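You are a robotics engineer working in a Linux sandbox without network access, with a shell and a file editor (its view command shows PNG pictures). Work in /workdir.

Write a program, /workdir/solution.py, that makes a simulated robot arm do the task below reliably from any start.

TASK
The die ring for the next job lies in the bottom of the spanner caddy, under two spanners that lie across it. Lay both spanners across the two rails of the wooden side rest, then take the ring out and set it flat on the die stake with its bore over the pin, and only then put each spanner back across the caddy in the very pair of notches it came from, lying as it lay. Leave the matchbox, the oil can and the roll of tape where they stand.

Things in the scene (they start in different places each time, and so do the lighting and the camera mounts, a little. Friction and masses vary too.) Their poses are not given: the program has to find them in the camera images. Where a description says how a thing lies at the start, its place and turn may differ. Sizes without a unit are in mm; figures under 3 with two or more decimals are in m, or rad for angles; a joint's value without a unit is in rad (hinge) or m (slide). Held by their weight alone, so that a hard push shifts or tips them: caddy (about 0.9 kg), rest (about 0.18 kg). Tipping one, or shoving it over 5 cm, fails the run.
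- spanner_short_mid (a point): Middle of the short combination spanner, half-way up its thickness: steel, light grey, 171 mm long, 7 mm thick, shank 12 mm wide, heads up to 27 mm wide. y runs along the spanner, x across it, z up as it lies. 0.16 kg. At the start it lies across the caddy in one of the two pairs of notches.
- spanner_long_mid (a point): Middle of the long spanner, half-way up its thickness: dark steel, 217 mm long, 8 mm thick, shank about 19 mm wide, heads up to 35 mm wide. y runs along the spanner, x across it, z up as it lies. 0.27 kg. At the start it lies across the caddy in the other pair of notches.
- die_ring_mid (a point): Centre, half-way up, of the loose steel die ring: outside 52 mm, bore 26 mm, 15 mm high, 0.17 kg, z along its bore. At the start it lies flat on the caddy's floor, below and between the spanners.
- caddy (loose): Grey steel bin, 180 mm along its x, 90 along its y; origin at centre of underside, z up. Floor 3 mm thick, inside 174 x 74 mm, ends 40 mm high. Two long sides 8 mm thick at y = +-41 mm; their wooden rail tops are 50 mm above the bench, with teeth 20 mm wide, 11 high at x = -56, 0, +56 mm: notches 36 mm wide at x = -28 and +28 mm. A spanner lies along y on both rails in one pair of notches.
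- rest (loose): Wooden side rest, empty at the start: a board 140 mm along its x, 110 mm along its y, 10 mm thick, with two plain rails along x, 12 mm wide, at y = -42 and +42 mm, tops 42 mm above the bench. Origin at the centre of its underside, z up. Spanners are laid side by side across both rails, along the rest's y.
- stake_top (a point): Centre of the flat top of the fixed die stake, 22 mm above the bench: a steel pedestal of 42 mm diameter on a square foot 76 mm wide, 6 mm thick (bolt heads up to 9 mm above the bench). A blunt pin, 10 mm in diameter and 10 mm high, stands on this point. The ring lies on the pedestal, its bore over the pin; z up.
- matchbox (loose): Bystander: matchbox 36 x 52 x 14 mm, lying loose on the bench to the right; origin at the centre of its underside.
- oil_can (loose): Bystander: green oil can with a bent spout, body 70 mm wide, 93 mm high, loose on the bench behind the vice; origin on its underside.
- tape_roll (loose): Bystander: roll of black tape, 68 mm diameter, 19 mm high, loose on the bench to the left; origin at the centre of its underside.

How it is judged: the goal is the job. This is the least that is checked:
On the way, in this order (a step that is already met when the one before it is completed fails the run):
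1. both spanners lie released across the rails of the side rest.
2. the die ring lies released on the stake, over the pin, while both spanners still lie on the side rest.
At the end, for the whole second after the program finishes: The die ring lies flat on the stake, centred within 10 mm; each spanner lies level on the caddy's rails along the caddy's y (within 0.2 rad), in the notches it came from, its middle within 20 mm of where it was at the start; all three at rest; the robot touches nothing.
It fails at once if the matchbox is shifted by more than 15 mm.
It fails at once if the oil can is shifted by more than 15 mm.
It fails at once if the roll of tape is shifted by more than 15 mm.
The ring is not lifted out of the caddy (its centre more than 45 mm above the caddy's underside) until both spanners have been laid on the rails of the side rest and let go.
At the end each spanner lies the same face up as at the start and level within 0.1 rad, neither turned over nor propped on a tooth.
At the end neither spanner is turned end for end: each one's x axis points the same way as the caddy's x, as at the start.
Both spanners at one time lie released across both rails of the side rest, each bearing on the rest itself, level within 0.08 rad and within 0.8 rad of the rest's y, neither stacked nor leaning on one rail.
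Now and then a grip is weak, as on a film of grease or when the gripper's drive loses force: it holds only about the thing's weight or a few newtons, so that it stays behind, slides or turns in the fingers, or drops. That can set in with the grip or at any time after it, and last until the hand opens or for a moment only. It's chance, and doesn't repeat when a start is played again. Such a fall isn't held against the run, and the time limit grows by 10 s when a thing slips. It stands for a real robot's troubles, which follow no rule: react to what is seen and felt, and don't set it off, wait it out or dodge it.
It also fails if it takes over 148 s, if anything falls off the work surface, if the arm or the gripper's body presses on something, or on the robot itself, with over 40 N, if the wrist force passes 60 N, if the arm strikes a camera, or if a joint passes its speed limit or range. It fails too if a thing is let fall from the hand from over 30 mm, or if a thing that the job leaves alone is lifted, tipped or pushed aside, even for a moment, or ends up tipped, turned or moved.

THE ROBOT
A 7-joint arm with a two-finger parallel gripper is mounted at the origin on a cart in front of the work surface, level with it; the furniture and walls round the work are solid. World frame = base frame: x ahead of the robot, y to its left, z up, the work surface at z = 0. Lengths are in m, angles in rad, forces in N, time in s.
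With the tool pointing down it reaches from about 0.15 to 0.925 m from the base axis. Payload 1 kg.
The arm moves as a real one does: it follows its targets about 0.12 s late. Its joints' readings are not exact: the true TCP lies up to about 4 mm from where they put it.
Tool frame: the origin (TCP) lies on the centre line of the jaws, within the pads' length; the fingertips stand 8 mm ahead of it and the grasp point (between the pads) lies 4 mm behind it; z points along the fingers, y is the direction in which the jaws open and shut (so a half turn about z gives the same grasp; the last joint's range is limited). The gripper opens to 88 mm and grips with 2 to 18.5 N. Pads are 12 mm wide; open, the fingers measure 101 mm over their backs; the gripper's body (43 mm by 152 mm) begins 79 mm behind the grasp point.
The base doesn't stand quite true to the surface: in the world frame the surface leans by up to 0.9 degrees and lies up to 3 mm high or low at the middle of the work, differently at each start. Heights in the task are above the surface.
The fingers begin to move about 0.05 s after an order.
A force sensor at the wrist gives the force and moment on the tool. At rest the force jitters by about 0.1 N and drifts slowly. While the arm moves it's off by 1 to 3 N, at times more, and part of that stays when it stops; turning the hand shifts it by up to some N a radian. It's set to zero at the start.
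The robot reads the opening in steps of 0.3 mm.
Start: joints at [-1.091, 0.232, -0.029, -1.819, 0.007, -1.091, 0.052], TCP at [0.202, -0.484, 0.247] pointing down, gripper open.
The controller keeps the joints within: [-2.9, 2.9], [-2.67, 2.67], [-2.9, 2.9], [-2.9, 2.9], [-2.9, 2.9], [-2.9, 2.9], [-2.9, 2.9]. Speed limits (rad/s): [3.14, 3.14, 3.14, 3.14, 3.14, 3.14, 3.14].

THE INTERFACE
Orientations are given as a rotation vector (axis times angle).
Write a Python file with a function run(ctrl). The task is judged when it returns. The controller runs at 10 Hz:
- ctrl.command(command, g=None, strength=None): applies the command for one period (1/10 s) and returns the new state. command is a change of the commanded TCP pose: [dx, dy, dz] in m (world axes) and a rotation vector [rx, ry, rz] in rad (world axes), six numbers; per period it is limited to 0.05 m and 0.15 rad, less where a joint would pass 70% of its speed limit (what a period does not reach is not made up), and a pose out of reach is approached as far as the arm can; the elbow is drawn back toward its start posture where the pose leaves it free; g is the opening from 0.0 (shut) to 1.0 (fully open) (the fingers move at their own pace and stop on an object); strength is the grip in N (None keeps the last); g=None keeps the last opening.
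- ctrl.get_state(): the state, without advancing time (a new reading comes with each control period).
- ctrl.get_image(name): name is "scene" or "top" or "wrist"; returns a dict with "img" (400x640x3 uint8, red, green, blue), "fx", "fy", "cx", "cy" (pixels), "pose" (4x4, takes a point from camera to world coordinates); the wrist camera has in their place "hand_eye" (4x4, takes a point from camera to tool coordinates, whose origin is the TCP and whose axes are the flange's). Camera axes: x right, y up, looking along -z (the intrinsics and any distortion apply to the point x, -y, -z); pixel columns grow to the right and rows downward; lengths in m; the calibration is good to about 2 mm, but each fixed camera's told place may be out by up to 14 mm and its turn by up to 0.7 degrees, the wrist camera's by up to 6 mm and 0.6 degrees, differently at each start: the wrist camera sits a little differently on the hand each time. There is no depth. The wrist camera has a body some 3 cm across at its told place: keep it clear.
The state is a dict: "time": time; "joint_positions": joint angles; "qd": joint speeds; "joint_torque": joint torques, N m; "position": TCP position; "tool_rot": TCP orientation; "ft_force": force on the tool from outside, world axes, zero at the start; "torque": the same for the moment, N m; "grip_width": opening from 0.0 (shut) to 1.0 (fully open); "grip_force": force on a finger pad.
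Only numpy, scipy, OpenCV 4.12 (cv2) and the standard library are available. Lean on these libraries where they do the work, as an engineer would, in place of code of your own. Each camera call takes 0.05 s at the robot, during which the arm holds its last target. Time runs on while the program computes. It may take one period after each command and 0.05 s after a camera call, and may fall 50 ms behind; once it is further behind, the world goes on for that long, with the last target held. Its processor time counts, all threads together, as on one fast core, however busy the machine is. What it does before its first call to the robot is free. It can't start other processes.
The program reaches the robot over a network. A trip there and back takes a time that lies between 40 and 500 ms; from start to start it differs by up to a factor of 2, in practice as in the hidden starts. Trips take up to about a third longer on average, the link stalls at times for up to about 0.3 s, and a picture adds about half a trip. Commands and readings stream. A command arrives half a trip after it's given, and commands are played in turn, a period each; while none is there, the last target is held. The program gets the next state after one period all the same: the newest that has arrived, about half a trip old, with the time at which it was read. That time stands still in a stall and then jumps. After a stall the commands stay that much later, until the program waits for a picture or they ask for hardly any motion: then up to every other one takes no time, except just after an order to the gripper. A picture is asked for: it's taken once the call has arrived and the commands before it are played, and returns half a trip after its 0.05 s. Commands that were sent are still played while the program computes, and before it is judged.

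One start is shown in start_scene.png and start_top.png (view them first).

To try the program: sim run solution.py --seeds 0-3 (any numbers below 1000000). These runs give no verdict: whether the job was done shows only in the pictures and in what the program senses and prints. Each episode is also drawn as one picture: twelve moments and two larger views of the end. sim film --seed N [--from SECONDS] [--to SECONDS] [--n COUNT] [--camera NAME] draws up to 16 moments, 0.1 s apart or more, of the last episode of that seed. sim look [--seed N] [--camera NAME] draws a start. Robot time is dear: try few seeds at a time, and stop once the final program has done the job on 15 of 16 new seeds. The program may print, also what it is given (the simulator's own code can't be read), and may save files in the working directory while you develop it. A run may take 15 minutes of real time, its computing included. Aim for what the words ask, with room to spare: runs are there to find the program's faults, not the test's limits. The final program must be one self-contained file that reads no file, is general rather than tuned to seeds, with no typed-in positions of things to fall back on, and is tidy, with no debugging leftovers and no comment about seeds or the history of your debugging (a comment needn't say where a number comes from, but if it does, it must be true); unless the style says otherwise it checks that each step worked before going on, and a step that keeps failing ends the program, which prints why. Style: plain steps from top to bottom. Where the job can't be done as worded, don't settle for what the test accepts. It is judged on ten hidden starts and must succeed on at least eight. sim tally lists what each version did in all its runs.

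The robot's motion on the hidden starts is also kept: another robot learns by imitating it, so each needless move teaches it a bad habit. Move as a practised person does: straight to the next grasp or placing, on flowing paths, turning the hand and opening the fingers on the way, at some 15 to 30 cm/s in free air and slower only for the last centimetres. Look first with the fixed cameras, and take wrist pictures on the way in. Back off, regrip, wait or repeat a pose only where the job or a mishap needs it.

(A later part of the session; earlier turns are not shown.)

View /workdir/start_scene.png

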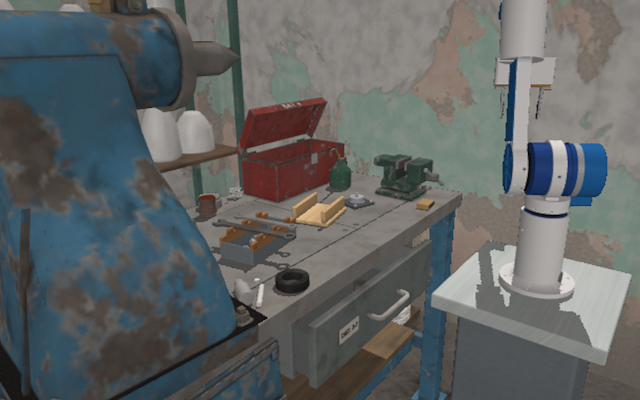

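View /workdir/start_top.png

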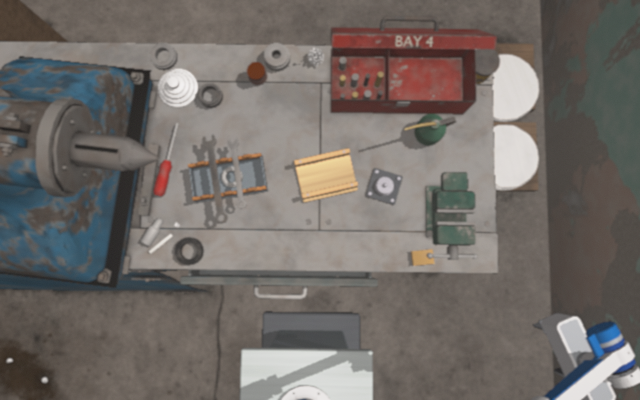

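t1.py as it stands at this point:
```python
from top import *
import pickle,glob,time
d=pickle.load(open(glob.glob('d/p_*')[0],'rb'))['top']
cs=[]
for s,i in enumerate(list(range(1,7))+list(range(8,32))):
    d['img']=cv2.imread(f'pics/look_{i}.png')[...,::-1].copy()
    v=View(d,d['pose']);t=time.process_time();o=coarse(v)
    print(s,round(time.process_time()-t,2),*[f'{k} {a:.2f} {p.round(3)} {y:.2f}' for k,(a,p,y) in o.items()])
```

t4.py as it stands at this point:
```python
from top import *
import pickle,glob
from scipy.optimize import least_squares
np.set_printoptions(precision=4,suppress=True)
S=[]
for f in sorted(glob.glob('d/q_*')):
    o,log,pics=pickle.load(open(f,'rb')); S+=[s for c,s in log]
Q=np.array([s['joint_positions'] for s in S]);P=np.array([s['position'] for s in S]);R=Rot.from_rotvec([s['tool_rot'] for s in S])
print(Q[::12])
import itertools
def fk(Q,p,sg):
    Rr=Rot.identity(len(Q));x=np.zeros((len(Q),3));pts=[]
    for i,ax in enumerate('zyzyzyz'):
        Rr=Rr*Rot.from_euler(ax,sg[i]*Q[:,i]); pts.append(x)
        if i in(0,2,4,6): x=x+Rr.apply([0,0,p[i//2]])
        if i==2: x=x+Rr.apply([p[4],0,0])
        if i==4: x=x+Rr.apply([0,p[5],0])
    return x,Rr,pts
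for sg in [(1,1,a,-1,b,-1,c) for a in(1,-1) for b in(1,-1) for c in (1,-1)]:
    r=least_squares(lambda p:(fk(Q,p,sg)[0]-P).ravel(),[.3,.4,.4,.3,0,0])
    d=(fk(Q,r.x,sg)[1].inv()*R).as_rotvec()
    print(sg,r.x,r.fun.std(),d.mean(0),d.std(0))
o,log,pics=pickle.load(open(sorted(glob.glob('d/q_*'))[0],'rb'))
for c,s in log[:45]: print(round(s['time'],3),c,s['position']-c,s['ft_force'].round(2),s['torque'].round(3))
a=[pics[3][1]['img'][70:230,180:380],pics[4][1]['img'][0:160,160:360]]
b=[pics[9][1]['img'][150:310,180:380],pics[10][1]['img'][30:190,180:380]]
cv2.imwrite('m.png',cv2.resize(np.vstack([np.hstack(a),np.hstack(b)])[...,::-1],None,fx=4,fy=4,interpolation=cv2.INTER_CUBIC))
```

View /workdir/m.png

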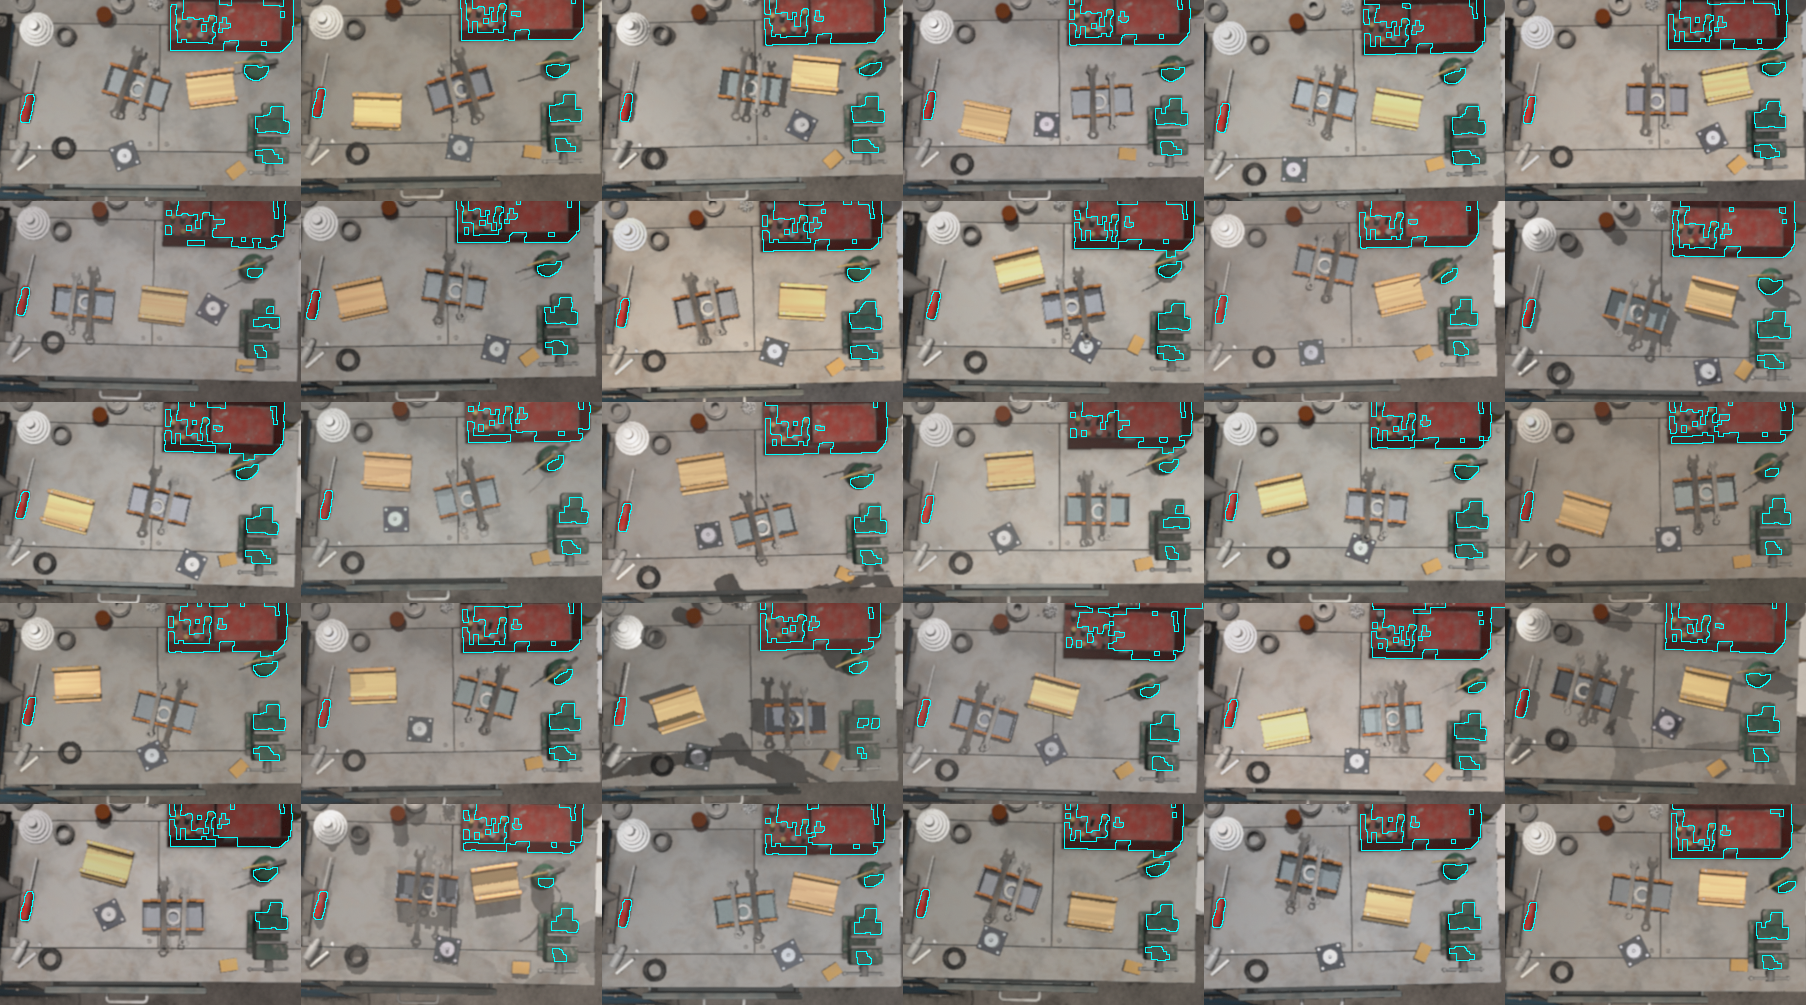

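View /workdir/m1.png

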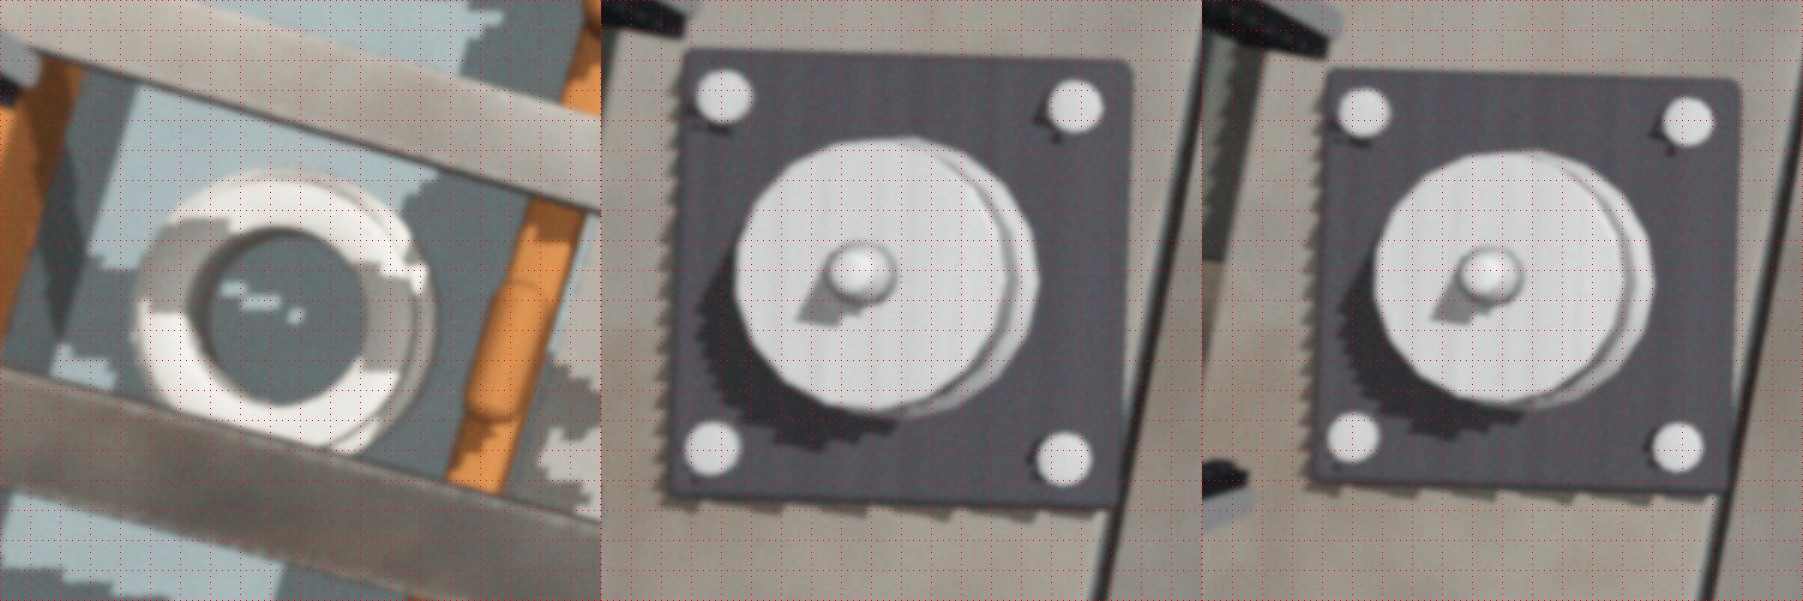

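```bash
cd /workdir; cat > solution.py <<'E'
"""Spanners from the caddy to the side rest, die ring onto the stake, spanners back.

The top camera gives the layout. The wrist camera, calibrated on the finger pads, fits models
of the things to its pictures on the way in, and checks each placing on the way out.
Poses are 4x4 matrices, lengths are in m unless multiplied by MM.
"""
import itertools

import cv2
import numpy as np
from numpy.linalg import inv, norm
from scipy import ndimage
from scipy.spatial.transform import Rotation

MM = 1e-3
PERIOD = 0.1
FULL_OPENING = 88 * MM
GRIP_FORCE = 18.5
FAST, NEAR, SLOW = 0.26, 0.14, 0.03     # m/s: in free air, close to things, for the last centimetre
TURN_SPEED = 0.9                        # rad/s
CARRY_HEIGHT = 84 * MM                  # of a carried thing's underside above the bench
BUMP_FORCE = 10.0
TRIES = 4


class Failure(Exception):
    """The job cannot go on."""


class Mishap(Exception):
    """A step went wrong and may be tried again."""


class Bump(Mishap):
    """The hand has met something."""


# ---------------------------------------------------------------- geometry

def pose(xyz=(0, 0, 0), rotvec=(0, 0, 0)):
    T = np.eye(4)
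    T[:3, :3] = cv2.Rodrigues(np.array(rotvec, float))[0]
    T[:3, 3] = xyz
    return T


def shifted(T, xyz):
    """T moved along the world's axes."""
    return pose(xyz) @ T


def apply(T, points):
    return np.asarray(points) @ T[:3, :3].T + T[:3, 3]


def yaw_of(T):
    return np.arctan2(T[1, 0], T[0, 0])


def levelled(T, z):
    return pose((T[0, 3], T[1, 3], z), (0, 0, yaw_of(T)))


def turn_between(A, B):
    return Rotation.from_matrix(B[:3, :3] @ A[:3, :3].T).as_rotvec()


def span(half, step):
    n = round(half / step)
    return np.arange(-n, n + 1) * step


def grid(T, x=0, y=0, z=0, pitch=0, yaw=0):
    """All poses that T takes when shifted along its own axes and turned about its own x and z."""
    x, y, z, pitch, yaw = (a.ravel() for a in np.meshgrid(x, y, z, pitch, yaw))
    M = np.tile(np.eye(4), (len(x), 1, 1))
    M[:, :3, :3] = Rotation.from_euler('xz', np.c_[pitch, yaw]).as_matrix()
    M[:, :3, 3] = np.c_[x, y, z]
    return T @ M


def grip(lean):
    """The hand's pose on a thing: jaws along its x, fingers down and leaning towards its +y."""
    return pose(rotvec=(lean, 0, 0)) @ pose(rotvec=(0, 0, np.pi / 2)) @ pose(rotvec=(np.pi, 0, 0))


# ---------------------------------------------------------------- models (given in mm)

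def box(x, y, z):
    return np.array(list(itertools.product(x, y, z))) * MM


def circle(radius, x=0, y=0):
    """Counter-clockwise polygon; a negative radius gives a hole, which runs clockwise."""
    a = np.linspace(0, 2 * np.pi, int(8 + 2 * abs(radius)), endpoint=False) * np.sign(radius)
    return np.c_[x + abs(radius) * np.cos(a), y + abs(radius) * np.sin(a)]


def along_polygon(corners, step):
    """Points along a closed polygon and its direction at each."""
    points, directions = [], []
    for a, b in zip(corners, np.roll(corners, -1, 0)):
        n = max(round(norm(b - a) / step), 1)
        points.append(a + np.outer((np.arange(n) + 0.5) / n, b - a))
        directions.append(np.tile((b - a) / norm(b - a), (n, 1)))
    return np.vstack(points), np.vstack(directions)


class Silhouette:
    """Edges round a group of boxes that stands out from its background in one feature."""

    def __init__(self, feature, boxes):
        self.feature, self.boxes = feature, boxes

    def edges(self, view, T):
        mask = view.cover(T, self.boxes)
        hulls = [b[cv2.convexHull(np.float32(view.project(apply(T, b))), returnPoints=False)[:, 0]]
                 for b in self.boxes]
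        points, directions = map(np.vstack, zip(*(along_polygon(h, 3 * MM) for h in hulls)))
        uv, normal = view.normals(T, points, directions)
        outer = sample(mask, (uv + 2.5 * normal)[None])[0] == 0
        return points[outer], directions[outer]


class Prisms:
    """Edges of upright prisms (polygon, bottom, top), which may be lighter or darker than their background."""
    feature = 'colour'

    def __init__(self, prisms):
        parts = []
        for polygon, bottom, top in prisms:
            points, directions = along_polygon(np.c_[polygon, np.full(len(polygon), top)] * MM, 3 * MM)
            parts.append((points, directions, np.full(len(points), (top - bottom) * MM)))
        self.points, self.directions, self.heights = map(np.concatenate, zip(*parts))

    def edges(self, view, T):
        """The top edges, and the bottom edges of the walls that show."""
        eye = apply(inv(T), view.pose[:3, 3]) - self.points
        facing = (np.cross(self.directions, (0, 0, 1)) * eye).sum(1) / norm(eye, axis=1)
        wall = facing * self.heights > 1 * MM
        feet = self.points[wall] - np.outer(self.heights[wall], (0, 0, 1))
        return np.vstack([self.points, feet]), np.vstack([self.directions, self.directions[wall]])


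class Thing:
    def __init__(self, name, shape, solids):
        self.name, self.shape, self.solids = name, shape, solids
        self.pose = None


class Part(Thing):
    """A thing to be carried, with its origin at its middle. The hand leans over it by `lean`,
    which keeps the wrist low and clear of the lathe that overhangs the bench."""

    def __init__(self, name, shape, solids, width, thickness, lean):
        super().__init__(name, shape, solids)
        self.width, self.thickness, self.lean = width * MM, thickness * MM, lean
        self.doubtful = False       # set when it may have moved since it was last seen


def make_spanner(name, length, thickness):
    k, h = length / 217, thickness / 2
    half = np.array([(8, -108.5), (15.3, -95), (8.1, -80), (8.1, 80.5), (17.5, 93.5), (13, 108),
                     (8, 108), (7.3, 96)])
    outline = np.vstack([half, half[::-1] * (-1, 1)])
    shape = Prisms([(k * outline, -h, h), (k * circle(-7.7, 0, -96.5), -h, h)])
    solids = [box((-w * k, w * k), (a * k, b * k), (-h, h))
              for w, a, b in ((9, -80, 80), (17.5, 80, 108.5), (15.3, -108.5, -80))]
    return Part(name, shape, solids, 16.2 * k, thickness, lean=0.42)


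def make_ring():
    shape = Prisms([(circle(25), -7.5, 6.5), (circle(-15), -7.5, 6.5)])
    solids = [box((-x, x), (-y, y), (-7.5, 7.5)) for x, y in ((26, 13), (13, 26))]
    return Part('die ring', shape, solids, 52, 15, lean=0.2)


def make_caddy():
    sides = [(-45, -37), (37, 45)]
    teeth = [box((x - 9.5, x + 9.5), y, (50, 60.5)) for x in (-56, 0, 56) for y in sides]
    rails = [box((-90, 90), y, (30, 50)) for y in sides]
    steel = ([box((-90, 90), y, (0, 30)) for y in sides] + [box((-90, 90), (-45, 45), (0, 3))]
             + [box(x, (-45, 45), (0, 40)) for x in ((-90, -87), (87, 90))])
    return Thing('caddy', Silhouette('wood', rails + teeth), rails + teeth + steel)


def make_rest():
    wood = [box((-70, 70), (-55, 55), (0, 10))] + [box((-70, 70), y, (10, 42)) for y in ((-48, -36), (36, 48))]
    return Thing('side rest', Silhouette('wood', wood), wood)


def make_stake():
    square = np.array([(1, 1), (-1, 1), (-1, -1), (1, -1)])
    shape = Prisms([(38 * square, 0, 6), (circle(21), 22, 22)] + [(circle(4.5, *c), 8, 8) for c in 29.7 * square])
    solids = [box((-38, 38), (-38, 38), (0, 9)), box((-19, 19), (-19, 19), (0, 22)), box((-5, 5), (-5, 5), (0, 32))]
    return Thing('die stake', shape, solids)


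def pads(opening):
    inner = opening / MM / 2 + 0.3
    return [box((-5.4, 5.4), (s * inner, s * (inner + 2.2)), (-39.5, 7)) for s in (-1, 1)]


def fingers(opening):
    inner = opening / MM / 2
    return [box((-w, w), (s * (inner - 1), s * (inner + t)), z)
            for s in (-1, 1) for w, t, z in ((7.5, 7.5, (-30, 9)), (11, 16, (-75, -30)))]


def gap(points, things):
    """Distance from each point to the nearest of the things."""
    nearest = np.full(points.shape[:-1], np.inf)
    for thing in things:
        local = apply(inv(thing.pose), points)
        for b in thing.solids:
            outside = np.maximum(np.maximum(b.min(0) - local, local - b.max(0)), 0)
            nearest = np.minimum(nearest, norm(outside, axis=-1))
    return nearest


# ---------------------------------------------------------------- pictures and model fitting

def sample(image, uv):
    return cv2.remap(image, np.float32(uv), None, cv2.INTER_LINEAR)


def woodiness(rgb):
    r, g, b = cv2.split(rgb)
    return np.minimum(r - b, 2.5 * (g - b)) / (r + g + b + 30)


class View:
    """A picture and the pose of the camera that took it."""
    # For each feature: how it comes from the colours, and the change per pixel that makes an edge.
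    FEATURES = {'wood': (woodiness, 0.012),
                'dark': (lambda rgb: -np.sqrt(rgb.mean(2)), 0.1),
                'colour': (lambda rgb: np.log(rgb + 20), 0.014)}

    def __init__(self, shot, camera):
        self.pose = camera
        self.rgb = cv2.GaussianBlur(np.float32(shot['img']), (0, 0), 0.8)
        K = np.array([[shot['fx'], 0, shot['cx']], [0, shot['fy'], shot['cy']], [0, 0, 1]])
        self.P = K @ np.diag([1, -1, -1]) @ inv(camera)[:3]
        self.clear = np.ones(self.rgb.shape[:2], np.float32)     # 0 where something is in the way
        self.cache = {}

    def project(self, points):
        q = points @ self.P[:, :3].T + self.P[:, 3]
        return q[..., :2] / q[..., 2:]

    def normals(self, T, points, directions):
        """Where edge points show in the picture, and the edge's normal there."""
        uv = self.project(apply(T, points))
        t = self.project(apply(T, points + MM * directions)) - uv
        return uv, np.c_[t[:, 1], -t[:, 0]] / (norm(t, axis=1, keepdims=True) + 1e-9)

    def cover(self, T, boxes):
        mask = np.zeros(self.clear.shape, np.uint8)
        for b in boxes:
            cv2.fillConvexPoly(mask, cv2.convexHull(np.int32(16 * self.project(apply(T, b)))), 1, shift=4)
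        return mask

    def without(self, T, boxes):
        """The same view, with the part that the boxes cover left out."""
        view = copy.copy(self)
        view.clear = self.clear * (1 - cv2.dilate(self.cover(T, boxes), np.ones((7, 7), np.uint8)))
        return view

    def feature(self, name):
        """The feature image, in units of an edge's contrast, and the direction of its edges.
        For 'colour' the direction is a doubled angle, so that light and dark sides count alike."""
        if name not in self.cache:
            make, contrast = self.FEATURES[name]
            image = make(self.rgb) / contrast
            gx, gy = (cv2.Sobel(image, -1, dx, 1 - dx, scale=1 / 8) for dx in (1, 0))
            if name == 'colour':
                xx, yy, xy = (cv2.transform(a * b, np.ones((1, 3))) for a, b in ((gx, gx), (gy, gy), (gx, gy)))
                direction = [(xx - yy) / (xx + yy + 1), 2 * xy / (xx + yy + 1)]
            else:
                size = np.sqrt(gx * gx + gy * gy) + 1
                direction = [-gx / size, -gy / size]
            self.cache[name] = image, direction
        return self.cache[name]

    def plan(self, image, centre, half, step):
        """The image laid flat on the level plane through centre, with x along the rows."""
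        A = np.array([[step, 0, centre[0] - half[0]], [0, step, centre[1] - half[1]], [0, 0, centre[2]], [0, 0, 1]])
        size = tuple(round(2 * h / step) + 1 for h in half)
        return cv2.warpPerspective(image, self.P @ A, size, flags=cv2.INTER_LINEAR | cv2.WARP_INVERSE_MAP,
                                   borderMode=cv2.BORDER_REPLICATE)


def scores(views, shape, poses, edges=None):
    """How well the shape's edges agree with the pictures in each pose: about 0 for chance, at most 1."""
    total = np.zeros(len(poses))
    for view in views:
        points, directions = edges or shape.edges(view, poses[len(poses) // 2])
        points = np.float32(np.c_[points, np.ones(len(points))].T)
        field = cv2.merge([d * view.clear for d in view.feature(shape.feature)[1]] + [view.clear])
        for i in range(0, len(poses), 500):
            M = np.float32(view.P @ poses[i:i + 500])
            q, dq = M @ points, M[:, :, :3] @ np.float32(directions.T)
            u, v = q[:, 0] / q[:, 2], q[:, 1] / q[:, 2]
            nx, ny = dq[:, 1] - v * dq[:, 2], u * dq[:, 2] - dq[:, 0]
            a, b, clear = cv2.split(cv2.remap(field, u, v, cv2.INTER_LINEAR))
            size = nx * nx + ny * ny + 1e-9
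            if shape.feature == 'colour':
                agreement = (a * (nx * nx - ny * ny) + 2 * b * nx * ny) / size
            else:
                agreement = (a * nx + b * ny) / np.sqrt(size)
            total[i:i + 500] += agreement.sum(1) / np.maximum(clear.sum(1), 0.35 * points.shape[1])
    return total / len(views)


def search(views, shape, T, *stages):
    """Go to the best pose on each of a series of grids in turn."""
    for stage in stages:
        poses = grid(T, **stage)
        T = poses[scores(views, shape, poses).argmax()]
    return T


def edge_offsets(view, shape, uv, normal, reach):
    """How far along each normal the picture's edge lies, in pixels, and how far to trust it."""
    k = np.arange(-reach - 2, reach + 3)
    profile = sample(view.feature(shape.feature)[0], uv[:, None] + k[:, None] * normal[:, None])
    slope = (profile[:, :-2] - profile[:, 2:]) / 2
    slope = norm(slope, axis=2) if shape.feature == 'colour' else np.maximum(slope, 0)
    before, here, after, k = slope[:, :-2], slope[:, 1:-1], slope[:, 2:], k[2:-2]
    peak = (here >= before) & (here >= after)
    best = np.arange(len(uv)), np.argmax(peak * here / (here + 2) * np.exp(-0.5 * (k / reach) ** 2), 1)
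    a, b, c = before[best], here[best], after[best]
    offset = k[best[1]] + np.clip(0.5 * (a - c) / (a - 2 * b + c - 1e-6), -0.5, 0.5)
    clear = sample(view.clear, np.stack([uv - (reach + 2) * normal, uv + (reach + 2) * normal])).min(0) > 0.99
    return offset, clear * peak[best] * b * b / (b * b + 1)


def refine(views, shape, T, sigma):
    """Least-squares fit to the nearest edges; sigma says how far T may be out in each of its six freedoms."""
    sigma, x = np.array(sigma, float), np.zeros(6)
    edges = [shape.edges(view, T) for view in views]
    for reach in (4, 3, 2):
        rows = []
        for view, (points, directions) in zip(views, edges):
            uv, normal = view.normals(T @ pose(x[:3], x[3:]), points, directions)
            moved = [view.project(apply(T @ pose(y[:3], y[3:]), points)) for y in x + 1e-5 * np.eye(6)]
            rows.append((((moved - uv) * normal).sum(2).T / 1e-5, *edge_offsets(view, shape, uv, normal, reach)))
        J, offset, trust = map(np.concatenate, zip(*rows))
        dx = np.zeros(6)
        for _ in range(3):
            w = 0.25 * trust / (1 + (3 * (offset - J @ dx) / reach) ** 2)
            dx = np.linalg.solve(J.T * w @ J + np.diag(sigma ** -2), J.T @ (w * offset) - x / sigma ** 2)
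        x += dx
    T = T @ pose(x[:3], x[3:])
    return T, scores(views, shape, T[None])[0]


def match(view, image, pattern, size, centre, half, step, yaws):
    """Best place and turn of a flat pattern in the top view, and its correlation."""
    plan = view.plan(image, centre, half, step)
    n = int(size / step)
    x, y = np.meshgrid(*2 * [np.arange(-3 * n - 1, 3 * n + 2) * step / 3 / MM])
    found = []
    for yaw in yaws:
        c, s = np.cos(yaw), np.sin(yaw)
        template = cv2.resize(np.float32(pattern(c * x + s * y, c * y - s * x)), (2 * n + 1, 2 * n + 1),
                              interpolation=cv2.INTER_AREA)
        _, score, _, at = cv2.minMaxLoc(cv2.matchTemplate(plan, template, cv2.TM_CCOEFF_NORMED))
        found.append((score, yaw, *(np.subtract(centre[:2], half) + (np.array(at) + n) * step)))
    return max(found)


# ---------------------------------------------------------------- the arm

class Arm:
    def __init__(self, ctrl):
        self.ctrl = ctrl
        self.state = ctrl.get_state()
        self.target = self.measured()
        self.opening = FULL_OPENING
        self.hand_eye = None
        self.held = None            # the part in the fingers
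        self.in_hand = None         # its pose in the tool frame

    def measured(self):
        return pose(self.state['position'], self.state['tool_rot'])

    def width(self):
        return self.state['grip_width'] * FULL_OPENING

    def step(self, T):
        change = np.r_[T[:3, 3] - self.target[:3, 3], turn_between(self.target, T)]
        self.state = self.ctrl.command(change, g=self.opening / FULL_OPENING, strength=GRIP_FORCE)
        self.target = T

    def wait(self, periods):
        for _ in range(periods):
            self.step(self.target)

    def check_hold(self):
        if self.held and self.width() < self.held.width - 6 * MM:
            self.held.pose = self.measured() @ self.in_hand
            raise Mishap(f'the {self.held.name} slipped out of the fingers')

    def glide(self, *legs, opening=None, guarded=True):
        """Run through legs (pose, speed), each starting while the one before is still slowing down.
        Brakes and raises Mishap if the held part is lost or the hand meets something."""
        start, plan, first, last = self.target, [], 0, self.target
        for T, speed in legs:
            shift, turn = T[:3, 3] - last[:3, 3], turn_between(last, T)
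            n = max(round(max(norm(shift) / speed, norm(turn) / TURN_SPEED) / PERIOD) + 3, 4)
            t = np.arange(n) + 0.5
            pace = np.sin(np.pi / 2 * np.minimum(np.minimum(t, n - t) / min(3.5, n / 2), 1)) ** 2
            plan.append((first, np.r_[0, np.cumsum(pace)] / pace.sum(), shift, turn))
            first, last = first + n - 3, T

        def at(k):
            T = start.copy()
            for begin, progress, shift, turn in plan:
                s = np.interp(k - begin, np.arange(len(progress)), progress)
                T[:3, 3] += s * shift
                T[:3, :3] = pose(rotvec=s * turn)[:3, :3] @ T[:3, :3]
            return T

        if opening is not None:
            self.opening = opening
        force = self.state['ft_force']
        for k in range(1, first + 4):
            self.step(at(k))
            try:
                self.check_hold()
            except Mishap:
                for ahead in (0.65, 1.0, 1.1):
                    self.step(at(k + ahead))
                raise
            if guarded and norm(self.state['ft_force'] - force) > BUMP_FORCE:
                self.glide((shifted(self.measured(), (0, 0, 1 * MM)), NEAR), guarded=False)
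                raise Bump('the hand met something')

    def close_on(self, part):
        """Shut the fingers and wait until they press on the part."""
        self.opening = 0
        for _ in range(20):
            self.wait(1)
            if self.width() < part.width - 6 * MM:
                break
            if self.width() < part.width + 5 * MM and self.state['grip_force'] > GRIP_FORCE / 2:
                self.held, self.in_hand = part, inv(self.target) @ part.pose
                return
        raise Mishap(f'no firm grip on the {part.name}')

    def let_go(self, opening):
        self.held, self.opening = None, opening
        self.wait(3)

    def calibrate_camera(self):
        """Correct the wrist camera's told place by where the finger pads show in its picture."""
        shot = self.ctrl.get_image('wrist')
        views, shape = [View(shot, shot['hand_eye'])], Silhouette('dark', pads(FULL_OPENING))
        T = search(views, shape, np.eye(4), dict(x=span(9 * MM, MM), y=span(9 * MM, MM), z=span(8 * MM, 2 * MM)))
        T, score = refine(views, shape, T, [5 * MM] * 3 + [0.003] * 3)
        if score < 0.5:
            raise Failure('the finger pads do not show in the wrist picture')
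        self.hand_eye = inv(T) @ shot['hand_eye']

    def look(self):
        """A wrist picture, without the part that the fingers cover."""
        self.wait(2)
        shot = self.ctrl.get_image('wrist')
        self.state = self.ctrl.get_state()
        self.check_hold()
        return View(shot, self.measured() @ self.hand_eye).without(self.measured(), fingers(self.width()))


# ---------------------------------------------------------------- the bench and what is on it

class Bench:
    CENTRE, HALF = np.array([0.58, 0.0]), np.array([0.32, 0.44])     # the region within reach that is searched
    MAP_STEP = 4 * MM

    def __init__(self):
        self.caddy, self.rest, self.stake, self.ring = make_caddy(), make_rest(), make_stake(), make_ring()
        self.spanners = [make_spanner('long spanner', 217, 8), make_spanner('short spanner', 171, 7)]
        self.supports = [self.caddy, self.rest, self.stake]
        self.top_error = np.zeros(3)
        self.to_tall = self.to_green = None

    def level(self):
        return self.caddy.pose[2, 3]

    def others(self, part):
        return [t for t in self.supports + self.spanners + [self.ring] if t is not part and t.pose is not None]

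    def survey(self, shot):
        """Find the caddy, the rest and the stake in the top picture, and map the tall things round them."""
        view = View(shot, shot['pose'])
        bench_colour = np.median(view.plan(view.rgb, (*self.CENTRE, 0), self.HALF, 0.01), axis=(0, 1))
        rgb = view.rgb * np.float32(bench_colour.mean() / bench_colour)
        wood, light = np.clip(woodiness(rgb), 0, 0.2), np.log(rgb.mean(2) + 10)

        def rails(x, y):
            return (abs(x) < 90) & (abs(abs(y) - 41) < 5)

        def board(x, y):
            return (abs(x) < 70) & (abs(y) < 55)

        def foot(x, y):
            bolts = np.hypot(abs(x) - 29, abs(y) - 29) < 5
            return 1.8 * (np.hypot(x, y) < 21) + 1.5 * bolts - ((abs(x) < 38) & (abs(y) < 38))

        y_away = span(np.pi / 2, 0.1) - np.pi / 2
        for thing, image, pattern, size, z, yaws in ((self.caddy, wood, rails, 0.1, 0.053, y_away),
                                                     (self.rest, wood, board, 0.096, 0.025, y_away),
                                                     (self.stake, light, foot, 0.052, 0.012, span(0.75, 0.15))):
            _, yaw, x, y = match(view, image, pattern, size, (*self.CENTRE, z), self.HALF, 4 * MM, yaws)
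            score, yaw, x, y = match(view, image, pattern, size, (x, y, z), [size + 0.01] * 2, 2 * MM,
                                     yaw + span(0.09, 0.03))
            if score < 0.45:
                raise Failure(f'the {thing.name} does not show in the top picture')
            thing.pose = pose((x, y, 0), (0, 0, yaw))

        # The toolbox is red; the vice and the oil can are green.
        r, g, b = cv2.split(view.plan(rgb, (*self.CENTRE, 0), self.HALF, self.MAP_STEP))
        total = r + g + b + 30
        red = (r - g > 0.05 * total) & (g - b < 0.25 * (r - g))
        green = (g - r > 0.03 * total) & (g - b > 0.008 * total)
        x, y = np.meshgrid(*(c + span(h, self.MAP_STEP) for c, h in zip(self.CENTRE, self.HALF)))
        off_caddy = gap(np.dstack([x, y, 0 * x]), [self.caddy]) > 20 * MM

        def distance_to(mask):
            mask = cv2.morphologyEx(np.uint8(mask & off_caddy), cv2.MORPH_CLOSE, np.ones((5, 5), np.uint8))
            mask = cv2.morphologyEx(mask, cv2.MORPH_OPEN, np.ones((5, 5), np.uint8))
            return ndimage.distance_transform_edt(mask == 0) * self.MAP_STEP

        self.to_green = distance_to(green)
        self.to_tall = np.minimum(distance_to(red), self.to_green)

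    def distance(self, distances, points):
        """Read one of the distance maps below the points."""
        at = ((points - self.top_error)[..., :2] - self.CENTRE + self.HALF) / self.MAP_STEP
        return ndimage.map_coordinates(distances, [at[..., 1], at[..., 0]], order=1, mode='nearest')

    def see_support(self, view, thing, doubt=9 * MM):
        """Fit the caddy, the rest or the stake near where it is thought to be. True if it shows there."""
        z = span(8 * MM, 4 * MM)
        if thing is self.stake:
            stages = [dict(x=span(doubt, MM), y=span(doubt, MM), yaw=span(0.05, 0.05))]
        else:
            stages = [dict(y=span(doubt, 1.5 * MM), z=z, yaw=span(0.06, 0.02)), dict(x=span(doubt, MM), z=z)]
        T = search([view], thing.shape, levelled(thing.pose, thing.pose[2, 3]), *stages)
        T, score = refine([view], thing.shape, T, [5 * MM, 5 * MM, 3 * MM, 0.006, 0.006, 0.05])
        if score > 0.3:
            thing.pose = T
        return score > 0.3

    def fit_lying(self, view, part, T, doubt=10 * MM):
        """Fit a part that is thought to lie level near T. Returns its pose and score."""
        if part is self.ring:
            stages = [dict(x=span(doubt, MM), y=span(min(doubt, 14 * MM), MM))]
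        else:
            stages = [dict(x=span(doubt, 0.8 * MM), yaw=span(0.12, 0.012)), dict(y=span(30 * MM, MM))]
        return refine([view], part.shape, search([view], part.shape, T, *stages),
                      [3 * MM, 3 * MM, 0.5 * MM, 0.005, 0.002, 0.03])

    def see_layout(self, view):
        """From the first wrist picture: the caddy, the top camera's error, and which spanner lies where."""
        rough = self.caddy.pose
        if not self.see_support(view, self.caddy, 39 * MM):
            raise Failure('the caddy does not show in the wrist picture')
        self.top_error = self.caddy.pose[:3, 3] - rough[:3, 3]
        for thing in (self.rest, self.stake):
            thing.pose = shifted(thing.pose, self.top_error)
        choices = [[self.fit_lying(view, s, self.caddy.pose @ pose((x, 0, 50 * MM + s.thickness / 2)))
                    for s, x in zip(self.spanners, (notch, -notch))] for notch in (-28 * MM, 28 * MM)]
        for spanner, (T, score) in zip(self.spanners, max(choices, key=lambda c: c[0][1] + c[1][1])):
            if score < PRESENT:
                raise Failure(f'the {spanner.name} does not show in the caddy')
            spanner.pose = T
        self.ring.pose, self.ring.doubtful = self.caddy.pose @ pose((0, 0, 10.5 * MM)), True

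    def see_part(self, view, part, T):
        """Look for a part at T or near it. True if it shows there."""
        T, score = self.fit_lying(view, part, T, 24 * MM if part is self.ring else 10 * MM)
        part.doubtful = score < PRESENT
        if not part.doubtful:
            part.pose = T
        return not part.doubtful

    def see_fallen(self, views, part):
        """Search widely for a part that fell near part.pose: on the bench, on something, or leaning."""
        for other in self.spanners:
            if other is not part and not other.doubtful:
                views = [view.without(other.pose, other.solids) for view in views]
        T = levelled(part.pose, self.level() + part.thickness / 2)
        edges = part.shape.points, part.shape.directions
        if part is self.ring:
            poses = grid(T, x=span(0.13, 2 * MM), y=span(0.11, 2 * MM), z=np.array([1, 12, 24, 50]) * MM)
            edges = edges[0][::2], edges[1][::2]
            stages = [dict(x=span(3 * MM, MM), y=span(3 * MM, MM), z=span(9 * MM, 3 * MM))]
        else:
            poses = grid(T, x=span(0.13, 1.3 * MM), z=np.array([0, 14, 28, 42, 54]) * MM, yaw=span(0.8, 0.025))
            shank = np.flatnonzero(abs(edges[0][:, 1]) < 60 * MM)[::3]
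            edges = edges[0][shank], edges[1][shank]
            across = dict(x=span(2.1 * MM, 0.7 * MM), z=span(6 * MM, 3 * MM), yaw=span(0.02, 0.01))
            stages = [dict(y=span(0.07, 2.5 * MM), z=span(8 * MM, 4 * MM), pitch=span(0.45, 0.05)), across,
                      dict(y=span(6 * MM, MM), z=span(6 * MM, 2 * MM), pitch=span(0.06, 0.02))]
        rough, found = scores(views, part.shape, poses, edges), []
        for _ in range(14):
            T = poses[rough.argmax()]
            rough[norm(poses[:, :3, 3] - T[:3, 3], axis=1) + 0.08 * norm(poses[:, :3, 0] - T[:3, 0], axis=1)
                  < 8 * MM] = -1
            found.append(refine(views, part.shape, search(views, part.shape, T, *stages),
                                [3 * MM, 3 * MM, 4 * MM, 0.05, 0.05, 0.03]))
        T, score = max(found, key=lambda f: f[1])
        part.doubtful = score < PRESENT
        if not part.doubtful:
            part.pose = T
        return not part.doubtful

    def plan_slots(self, left, right):
        """Poses on the rest for two spanners, the first towards its -x, with room round spanners and hand."""
        line = np.outer(np.linspace(-1, 1, 15), (0, 1, 0))
        body = np.array(list(itertools.product((-21.5, 21.5), np.linspace(-76, 76, 7), [-83]))) * MM

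        def crowding(spanner, slot):
            T = self.rest.pose @ slot
            axis = apply(T, line * (spanner.solids[1][:, 1].max() - 10 * MM))
            others = [self.caddy] + [s for s in self.spanners if s is not spanner]
            room = [(self.distance(self.to_tall, axis), 38 * MM), (gap(axis, others), 35 * MM),
                    (norm(axis[:, :2] - self.stake.pose[:2, 3], axis=1), 75 * MM),
                    (self.distance(self.to_green, apply(T @ grip(spanner.lean), body)), 60 * MM)]
            return (sum(max(wanted - have.min(), 0) ** 2 for have, wanted in room)
                    + 0.05 * slot[0, 3] ** 2 + 0.1 * slot[1, 3] ** 2 + 0.002 * abs(T[1, 3]))

        plans = []
        for middle, yaw in itertools.product(span(24 * MM, 8 * MM), span(0.3, 0.15)):
            if abs(middle) + 48 * MM * abs(yaw) > 31 * MM:
                continue
            plan = []
            for spanner, x in ((left, middle - 23 * MM), (right, middle + 23 * MM)):
                slots = grid(pose((x, 0, 42 * MM + spanner.thickness / 2), (0, 0, yaw)), y=span(20 * MM, 10 * MM))
                plan.append(min(((crowding(spanner, s), s) for s in slots), key=lambda c: c[0]))
            plans.append((plan[0][0] + plan[1][0] + 5e-4 * yaw ** 2, plan[0][1], plan[1][1]))
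        return dict(zip((left, right), min(plans, key=lambda p: p[0])[1:]))

    def plan_grasp(self, part):
        """The hand's pose and opening: at the middle and as deep as the things round the part allow."""
        if part is self.ring:
            upright = levelled(self.caddy.pose, 0)[:3, :3]
            T = pose(part.pose[:3, 3]) @ pose(rotvec=(0, 0, yaw_of(upright)))
            ways = [(abs(a) * 5 * MM, T @ pose(rotvec=(0, 0, a)), part.lean) for a in span(1.5, 0.25)]
        else:
            T = pose(part.pose[:3, 3], (0, 0, yaw_of(part.pose)))
            low = part.pose[2, 3] - self.level() < 20 * MM
            ways = [(abs(y) * 0.3, shifted(T, y * part.pose[:3, 1]), 0.1 if low else part.lean)
                    for y in span(24 * MM, 4 * MM)]
        grasps = []
        for (cost, T, lean), slack in itertools.product(ways, (20 * MM, 10 * MM)):
            opening = part.width + slack
            finger = np.array(list(itertools.product(
                (-6 * MM, 0, 6 * MM), [s * (opening / 2 + t) for s in (-1, 1) for t in (-slack / 2, 0, 6.5 * MM)],
                np.arange(8, -50, -6) * MM)))
            depths = np.arange(6, -7.1, -0.5) * MM
            hands = grid(T @ grip(lean), z=depths)
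            points = np.stack([apply(hand, finger) for hand in hands])
            room = np.minimum(gap(points, self.others(part)), points[..., 2] - self.level()).min(1)
            costs = cost - depths + 20 * np.maximum(2 * MM - room, 0) - 0.2 * slack
            grasps.append((costs.min(), hands[costs.argmin()], opening))
        return min(grasps, key=lambda g: g[0])[1:]

    def plan_carry(self, part, in_hand, start, end):
        """Legs from start to end, bowed towards the robot as far as it takes to pass the tall things."""
        corners = apply(in_hand, np.vstack(part.solids))

        def room(*hands):
            points = np.stack([apply(hand, corners) for hand in hands])
            path = np.concatenate([np.linspace(a, b, 20) for a, b in zip(points, points[1:])])
            return self.distance(self.to_tall, path).min()

        wanted = min(25 * MM, room(start, start) - 3 * MM, room(end, end) - 3 * MM)
        if room(start, end) >= wanted:
            return [(end, FAST)]
        middle = pose((start[:3, 3] + end[:3, 3]) / 2, turn_between(start, end) / 2) @ pose(
            rotvec=Rotation.from_matrix(start[:3, :3]).as_rotvec())
        vias = [shifted(middle, (-bow, 0, 0)) for bow in np.arange(15, 121, 15) * MM]
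        return [(max(vias, key=lambda via: min(room(start, via, end), wanted)), FAST), (end, FAST)]


PRESENT = 0.35


# ---------------------------------------------------------------- steps

def drawn_back(hand, height):
    """The hand drawn back along its fingers until the TCP is at the given height."""
    return hand @ pose((0, 0, (height - hand[2, 3]) / hand[2, 2]))


def viewpoint(bench, T, lean, height):
    """A pose from which the wrist camera has the place T in the middle of its picture."""
    hand = levelled(T, bench.level() + height) @ grip(lean)
    return shifted(hand, -max(0.27 * (height - 0.03) * lean / 0.42, 0) * 1.4 * levelled(T, 0)[:3, 1])


def find(arm, bench, part):
    """Look for a part where it was last known to be and, failing that, all round from two sides."""
    safe = bench.level() + CARRY_HEIGHT + 10 * MM
    close = part is bench.ring and part.pose[2, 3] < bench.level() + 40 * MM
    above = viewpoint(bench, part.pose, part.lean, 0.095 if close else 0.15)
    legs = [(drawn_back(arm.target, safe), NEAR)] if arm.target[2, 3] < safe - 15 * MM else []
    arm.glide(*legs, (above, FAST), opening=part.width + 20 * MM if close else FULL_OPENING)
    view = arm.look()
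    for support in bench.supports:
        if norm(support.pose[:2, 3] - part.pose[:2, 3]) < 0.08:
            bench.see_support(view, support)
    if bench.see_part(view, part, part.pose):
        return
    aside = viewpoint(bench, part.pose, 0.42, 0.16)
    arm.glide((shifted(aside, (0, -np.copysign(0.05, aside[1, 3]), 0)), FAST), opening=FULL_OPENING)
    if not bench.see_fallen([view, arm.look()], part):
        raise Failure(f'the {part.name} is nowhere to be seen')


def pick(arm, bench, part):
    if part.doubtful:
        find(arm, bench, part)
    hand, opening = bench.plan_grasp(part)
    above = drawn_back(hand, bench.level() + CARRY_HEIGHT)
    part.doubtful = True
    arm.glide((above, FAST), (hand, NEAR), opening=opening)
    arm.close_on(part)


def see_in_hand(arm, view, part):
    """Update the part's pose in the hand if it has slid down or turned in the fingers."""
    hand = arm.measured()
    T = hand @ arm.in_hand
    best = search([view], part.shape, T, dict(x=span(2 * MM, MM), z=np.arange(-16, 3) * MM, pitch=span(0.4, 0.04)),
                  dict(y=span(6 * MM, MM), z=span(2 * MM, MM), pitch=span(0.04, 0.01)))
    best, score = refine([view], part.shape, best, [2 * MM, 2 * MM, 3 * MM, 0.05, 0.01, 0.02])
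    _, unmoved = refine([view], part.shape, T, [2 * MM, 2 * MM, 0.7 * MM, 0.005, 0.01, 0.02])
    if score > max(unmoved + 0.08, PRESENT):
        moved = inv(T) @ best
        pitch = np.arctan2(moved[2, 1], moved[1, 1])
        print(f'the {part.name} has slid {-moved[2, 3] / MM:.0f} mm and turned {pitch:.2f} rad in the fingers')
        arm.in_hand = arm.in_hand @ pose((0, *moved[1:3, 3]), (pitch, 0, 0))


def put(arm, bench, part, support, place):
    """Carry the held part to its place on the support, set it down, and look at it on the way out."""
    def placing():
        T = support.pose @ place
        if part is bench.ring:      # round, so there is no need to turn the hand
            T = pose(T[:3, 3], (0, 0, yaw_of(arm.target @ arm.in_hand)))
        return T

    height = bench.level() + CARRY_HEIGHT + part.thickness / 2 + (arm.target[2, 3] - part.pose[2, 3])
    lifted = drawn_back(arm.target, height)
    above = drawn_back(placing() @ inv(arm.in_hand), height)
    if part is bench.ring:          # a little short, so that the ring leaves the stake in view
        above = shifted(above, -15 * MM * placing()[:3, 1])
    arm.glide((lifted, NEAR), *bench.plan_carry(part, arm.in_hand, lifted, above))

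    view = arm.look()
    see_in_hand(arm, view, part)
    if not bench.see_support(view.without(arm.measured() @ arm.in_hand, part.solids), support, 12 * MM):
        print(f'the {support.name} does not show well; going by where it was seen before')
    hand = placing() @ inv(arm.in_hand)
    try:
        arm.glide((shifted(hand, (0, 0, 16 * MM)), NEAR), (hand, 2 * SLOW))
        arm.wait(1)
    except Bump:
        print(f'the {part.name} touched down early')
    arm.let_go(part.width + 20 * MM)
    part.pose = placing()
    arm.glide((drawn_back(arm.target, height + 10 * MM), NEAR))

    view = arm.look()
    bench.see_support(view, support)
    bench.see_part(view, part, part.pose)
    return view


def lies_at(part, support, place):
    """Whether the part was last seen lying level at its place on the support."""
    error = inv(support.pose @ place) @ part.pose
    if part.doubtful or abs(error[2, 3]) > 3 * MM or norm(error[2, :2]) > 0.05:
        return False
    if part.name == 'die ring':
        return norm(error[:2, 3]) < 6 * MM
    return abs(error[0, 3]) < 6 * MM and abs(error[1, 3]) < 10 * MM and abs(yaw_of(error)) < 0.08


def lay(arm, bench, places, support):
    """Bring each part in turn to its place on the support, until all are seen lying there."""
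    tries = dict.fromkeys(places, 0)
    while waiting := [part for part, place in places.items() if not lies_at(part, support, place)]:
        part = waiting[0]
        tries[part] += 1
        if tries[part] > TRIES:
            raise Failure(f'the {part.name} is not on the {support.name} after {TRIES} tries')
        try:
            pick(arm, bench, part)
            view = put(arm, bench, part, support, places[part])
            for other in places:
                if other not in waiting:
                    bench.see_part(view, other, other.pose)
        except Mishap as mishap:
            print(f'{arm.state["time"]:.1f} s: {mishap}')
            arm.let_go(part.width + 20 * MM)
    print(f'{arm.state["time"]:.1f} s: {" and ".join(part.name for part in places)} on the {support.name}')


def do_job(arm, bench):
    caddy, rest, stake = bench.supports

    # Get the layout from above, and the details on the way in to the caddy.
    bench.survey(arm.ctrl.get_image('top'))
    arm.calibrate_camera()
    arm.glide((viewpoint(bench, caddy.pose, bench.spanners[0].lean, 0.15), FAST))
    bench.see_layout(arm.look())
    homes = {s: levelled(inv(caddy.pose) @ s.pose, 50 * MM + s.thickness / 2) for s in bench.spanners}
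    slots = bench.plan_slots(*sorted(bench.spanners, key=lambda s: homes[s][0, 3]))

    # The spanner nearer the rest goes out first and comes back last, so neither passes over the other.
    first, second = sorted(bench.spanners, key=lambda s: norm(s.pose[:2, 3] - rest.pose[:2, 3]))
    lay(arm, bench, {first: slots[first], second: slots[second]}, rest)
    lay(arm, bench, {bench.ring: pose((0, 0, 22 * MM + bench.ring.thickness / 2))}, stake)
    lay(arm, bench, {second: homes[second], first: homes[first]}, caddy)


def run(ctrl):
    try:
        do_job(Arm(ctrl), Bench())
    except (Failure, Mishap) as reason:
        print(f'stopped: {reason}')
E
sed -i 's/^import itertools/import copy\nimport itertools/' solution.py
cat > t9.py <<'E'
from solution import *
import pickle,glob,time
np.set_printoptions(precision=1,suppress=True)
d=pickle.load(open(glob.glob('d/p_*')[0],'rb'))['top']
cs=[]
for s,i in enumerate(list(range(1,7))+list(range(8,32))):
    d['img']=cv2.imread(f'pics/look_{i}.png')[...,::-1].copy()
    b=Bench();t=time.process_time();b.survey(d);t1=time.process_time()
    for sp,x in zip(b.spanners,(-.028,.028)): sp.pose=b.caddy.pose@pose((x,0,.054))
    sl=b.plan_slots(*b.spanners);t2=time.process_time();h=b.plan_grasp(b.spanners[0]);t3=time.process_time()
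    v=View(d,d['pose']);a=cv2.resize(d['img'][...,::-1],None,fx=1.25,fy=1.25)
    def dr(P,c):
        for u in v.project(P)*1.25: cv2.circle(a,tuple(np.int32(u)),0,c,-1)
    yy,xx=np.nonzero((b.to_tall>0)&(b.to_tall<.0045));dr(np.c_[np.c_[xx,yy]*.004+b.CENTRE-b.HALF,0*xx],(255,255,0))
    nl=[]
    for sp in b.spanners:
        dr(apply(b.rest.pose@sl[sp],sp.shape.points),(0,0,255))
        G=inv(grip(.42));L=b.plan_carry(sp,G,sp.pose@inv(G),b.rest.pose@sl[sp]@inv(G));nl.append(len(L))
        if len(L)>1: dr(apply(L[0][0]@G,sp.shape.points),(255,0,0))
    dr(apply(b.stake.pose,b.stake.shape.points),(0,255,0))
    print(s,np.array([t1-t,t2-t1,t3-t2])*1000,[(T[:2,3]*1000,round(float(yaw_of(T)),2)) for T in sl.values()],nl)
    cs.append(a[100:350,200:600])
cv2.imwrite('m.png',np.vstack([np.hstack(cs[i:i+5]) for i in range(0,30,5)]))
E
python3 t9.py
```

View /workdir/m.png

```text
0 [107.9  84.9 101.5] [(array([-47., -10.]), 0.0), (array([-1.,  0.]), 0.0)] [2, 1]
1 [ 96.   74.8 111.7] [(array([-7.,  0.]), 0.0), (array([39.,  0.]), 0.0)] [1, 1]
2 [117.6 128.9 123.9] [(array([-44.9, -19.1]), -0.3), (array([ 4. , -9.6]), -0.3)] [1, 1]
Traceback (most recent call last):
  File "/workdir/t9.py", line 8, in <module>
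    b=Bench();t=time.process_time();b.survey(d);t1=time.process_time()
                                    ~~~~~~~~^^^
  File "/workdir/solution.py", line 520, in survey
    raise Failure(f'the {thing.name} does not show in the top picture')
solution.Failure: the caddy does not show in the top picture
```

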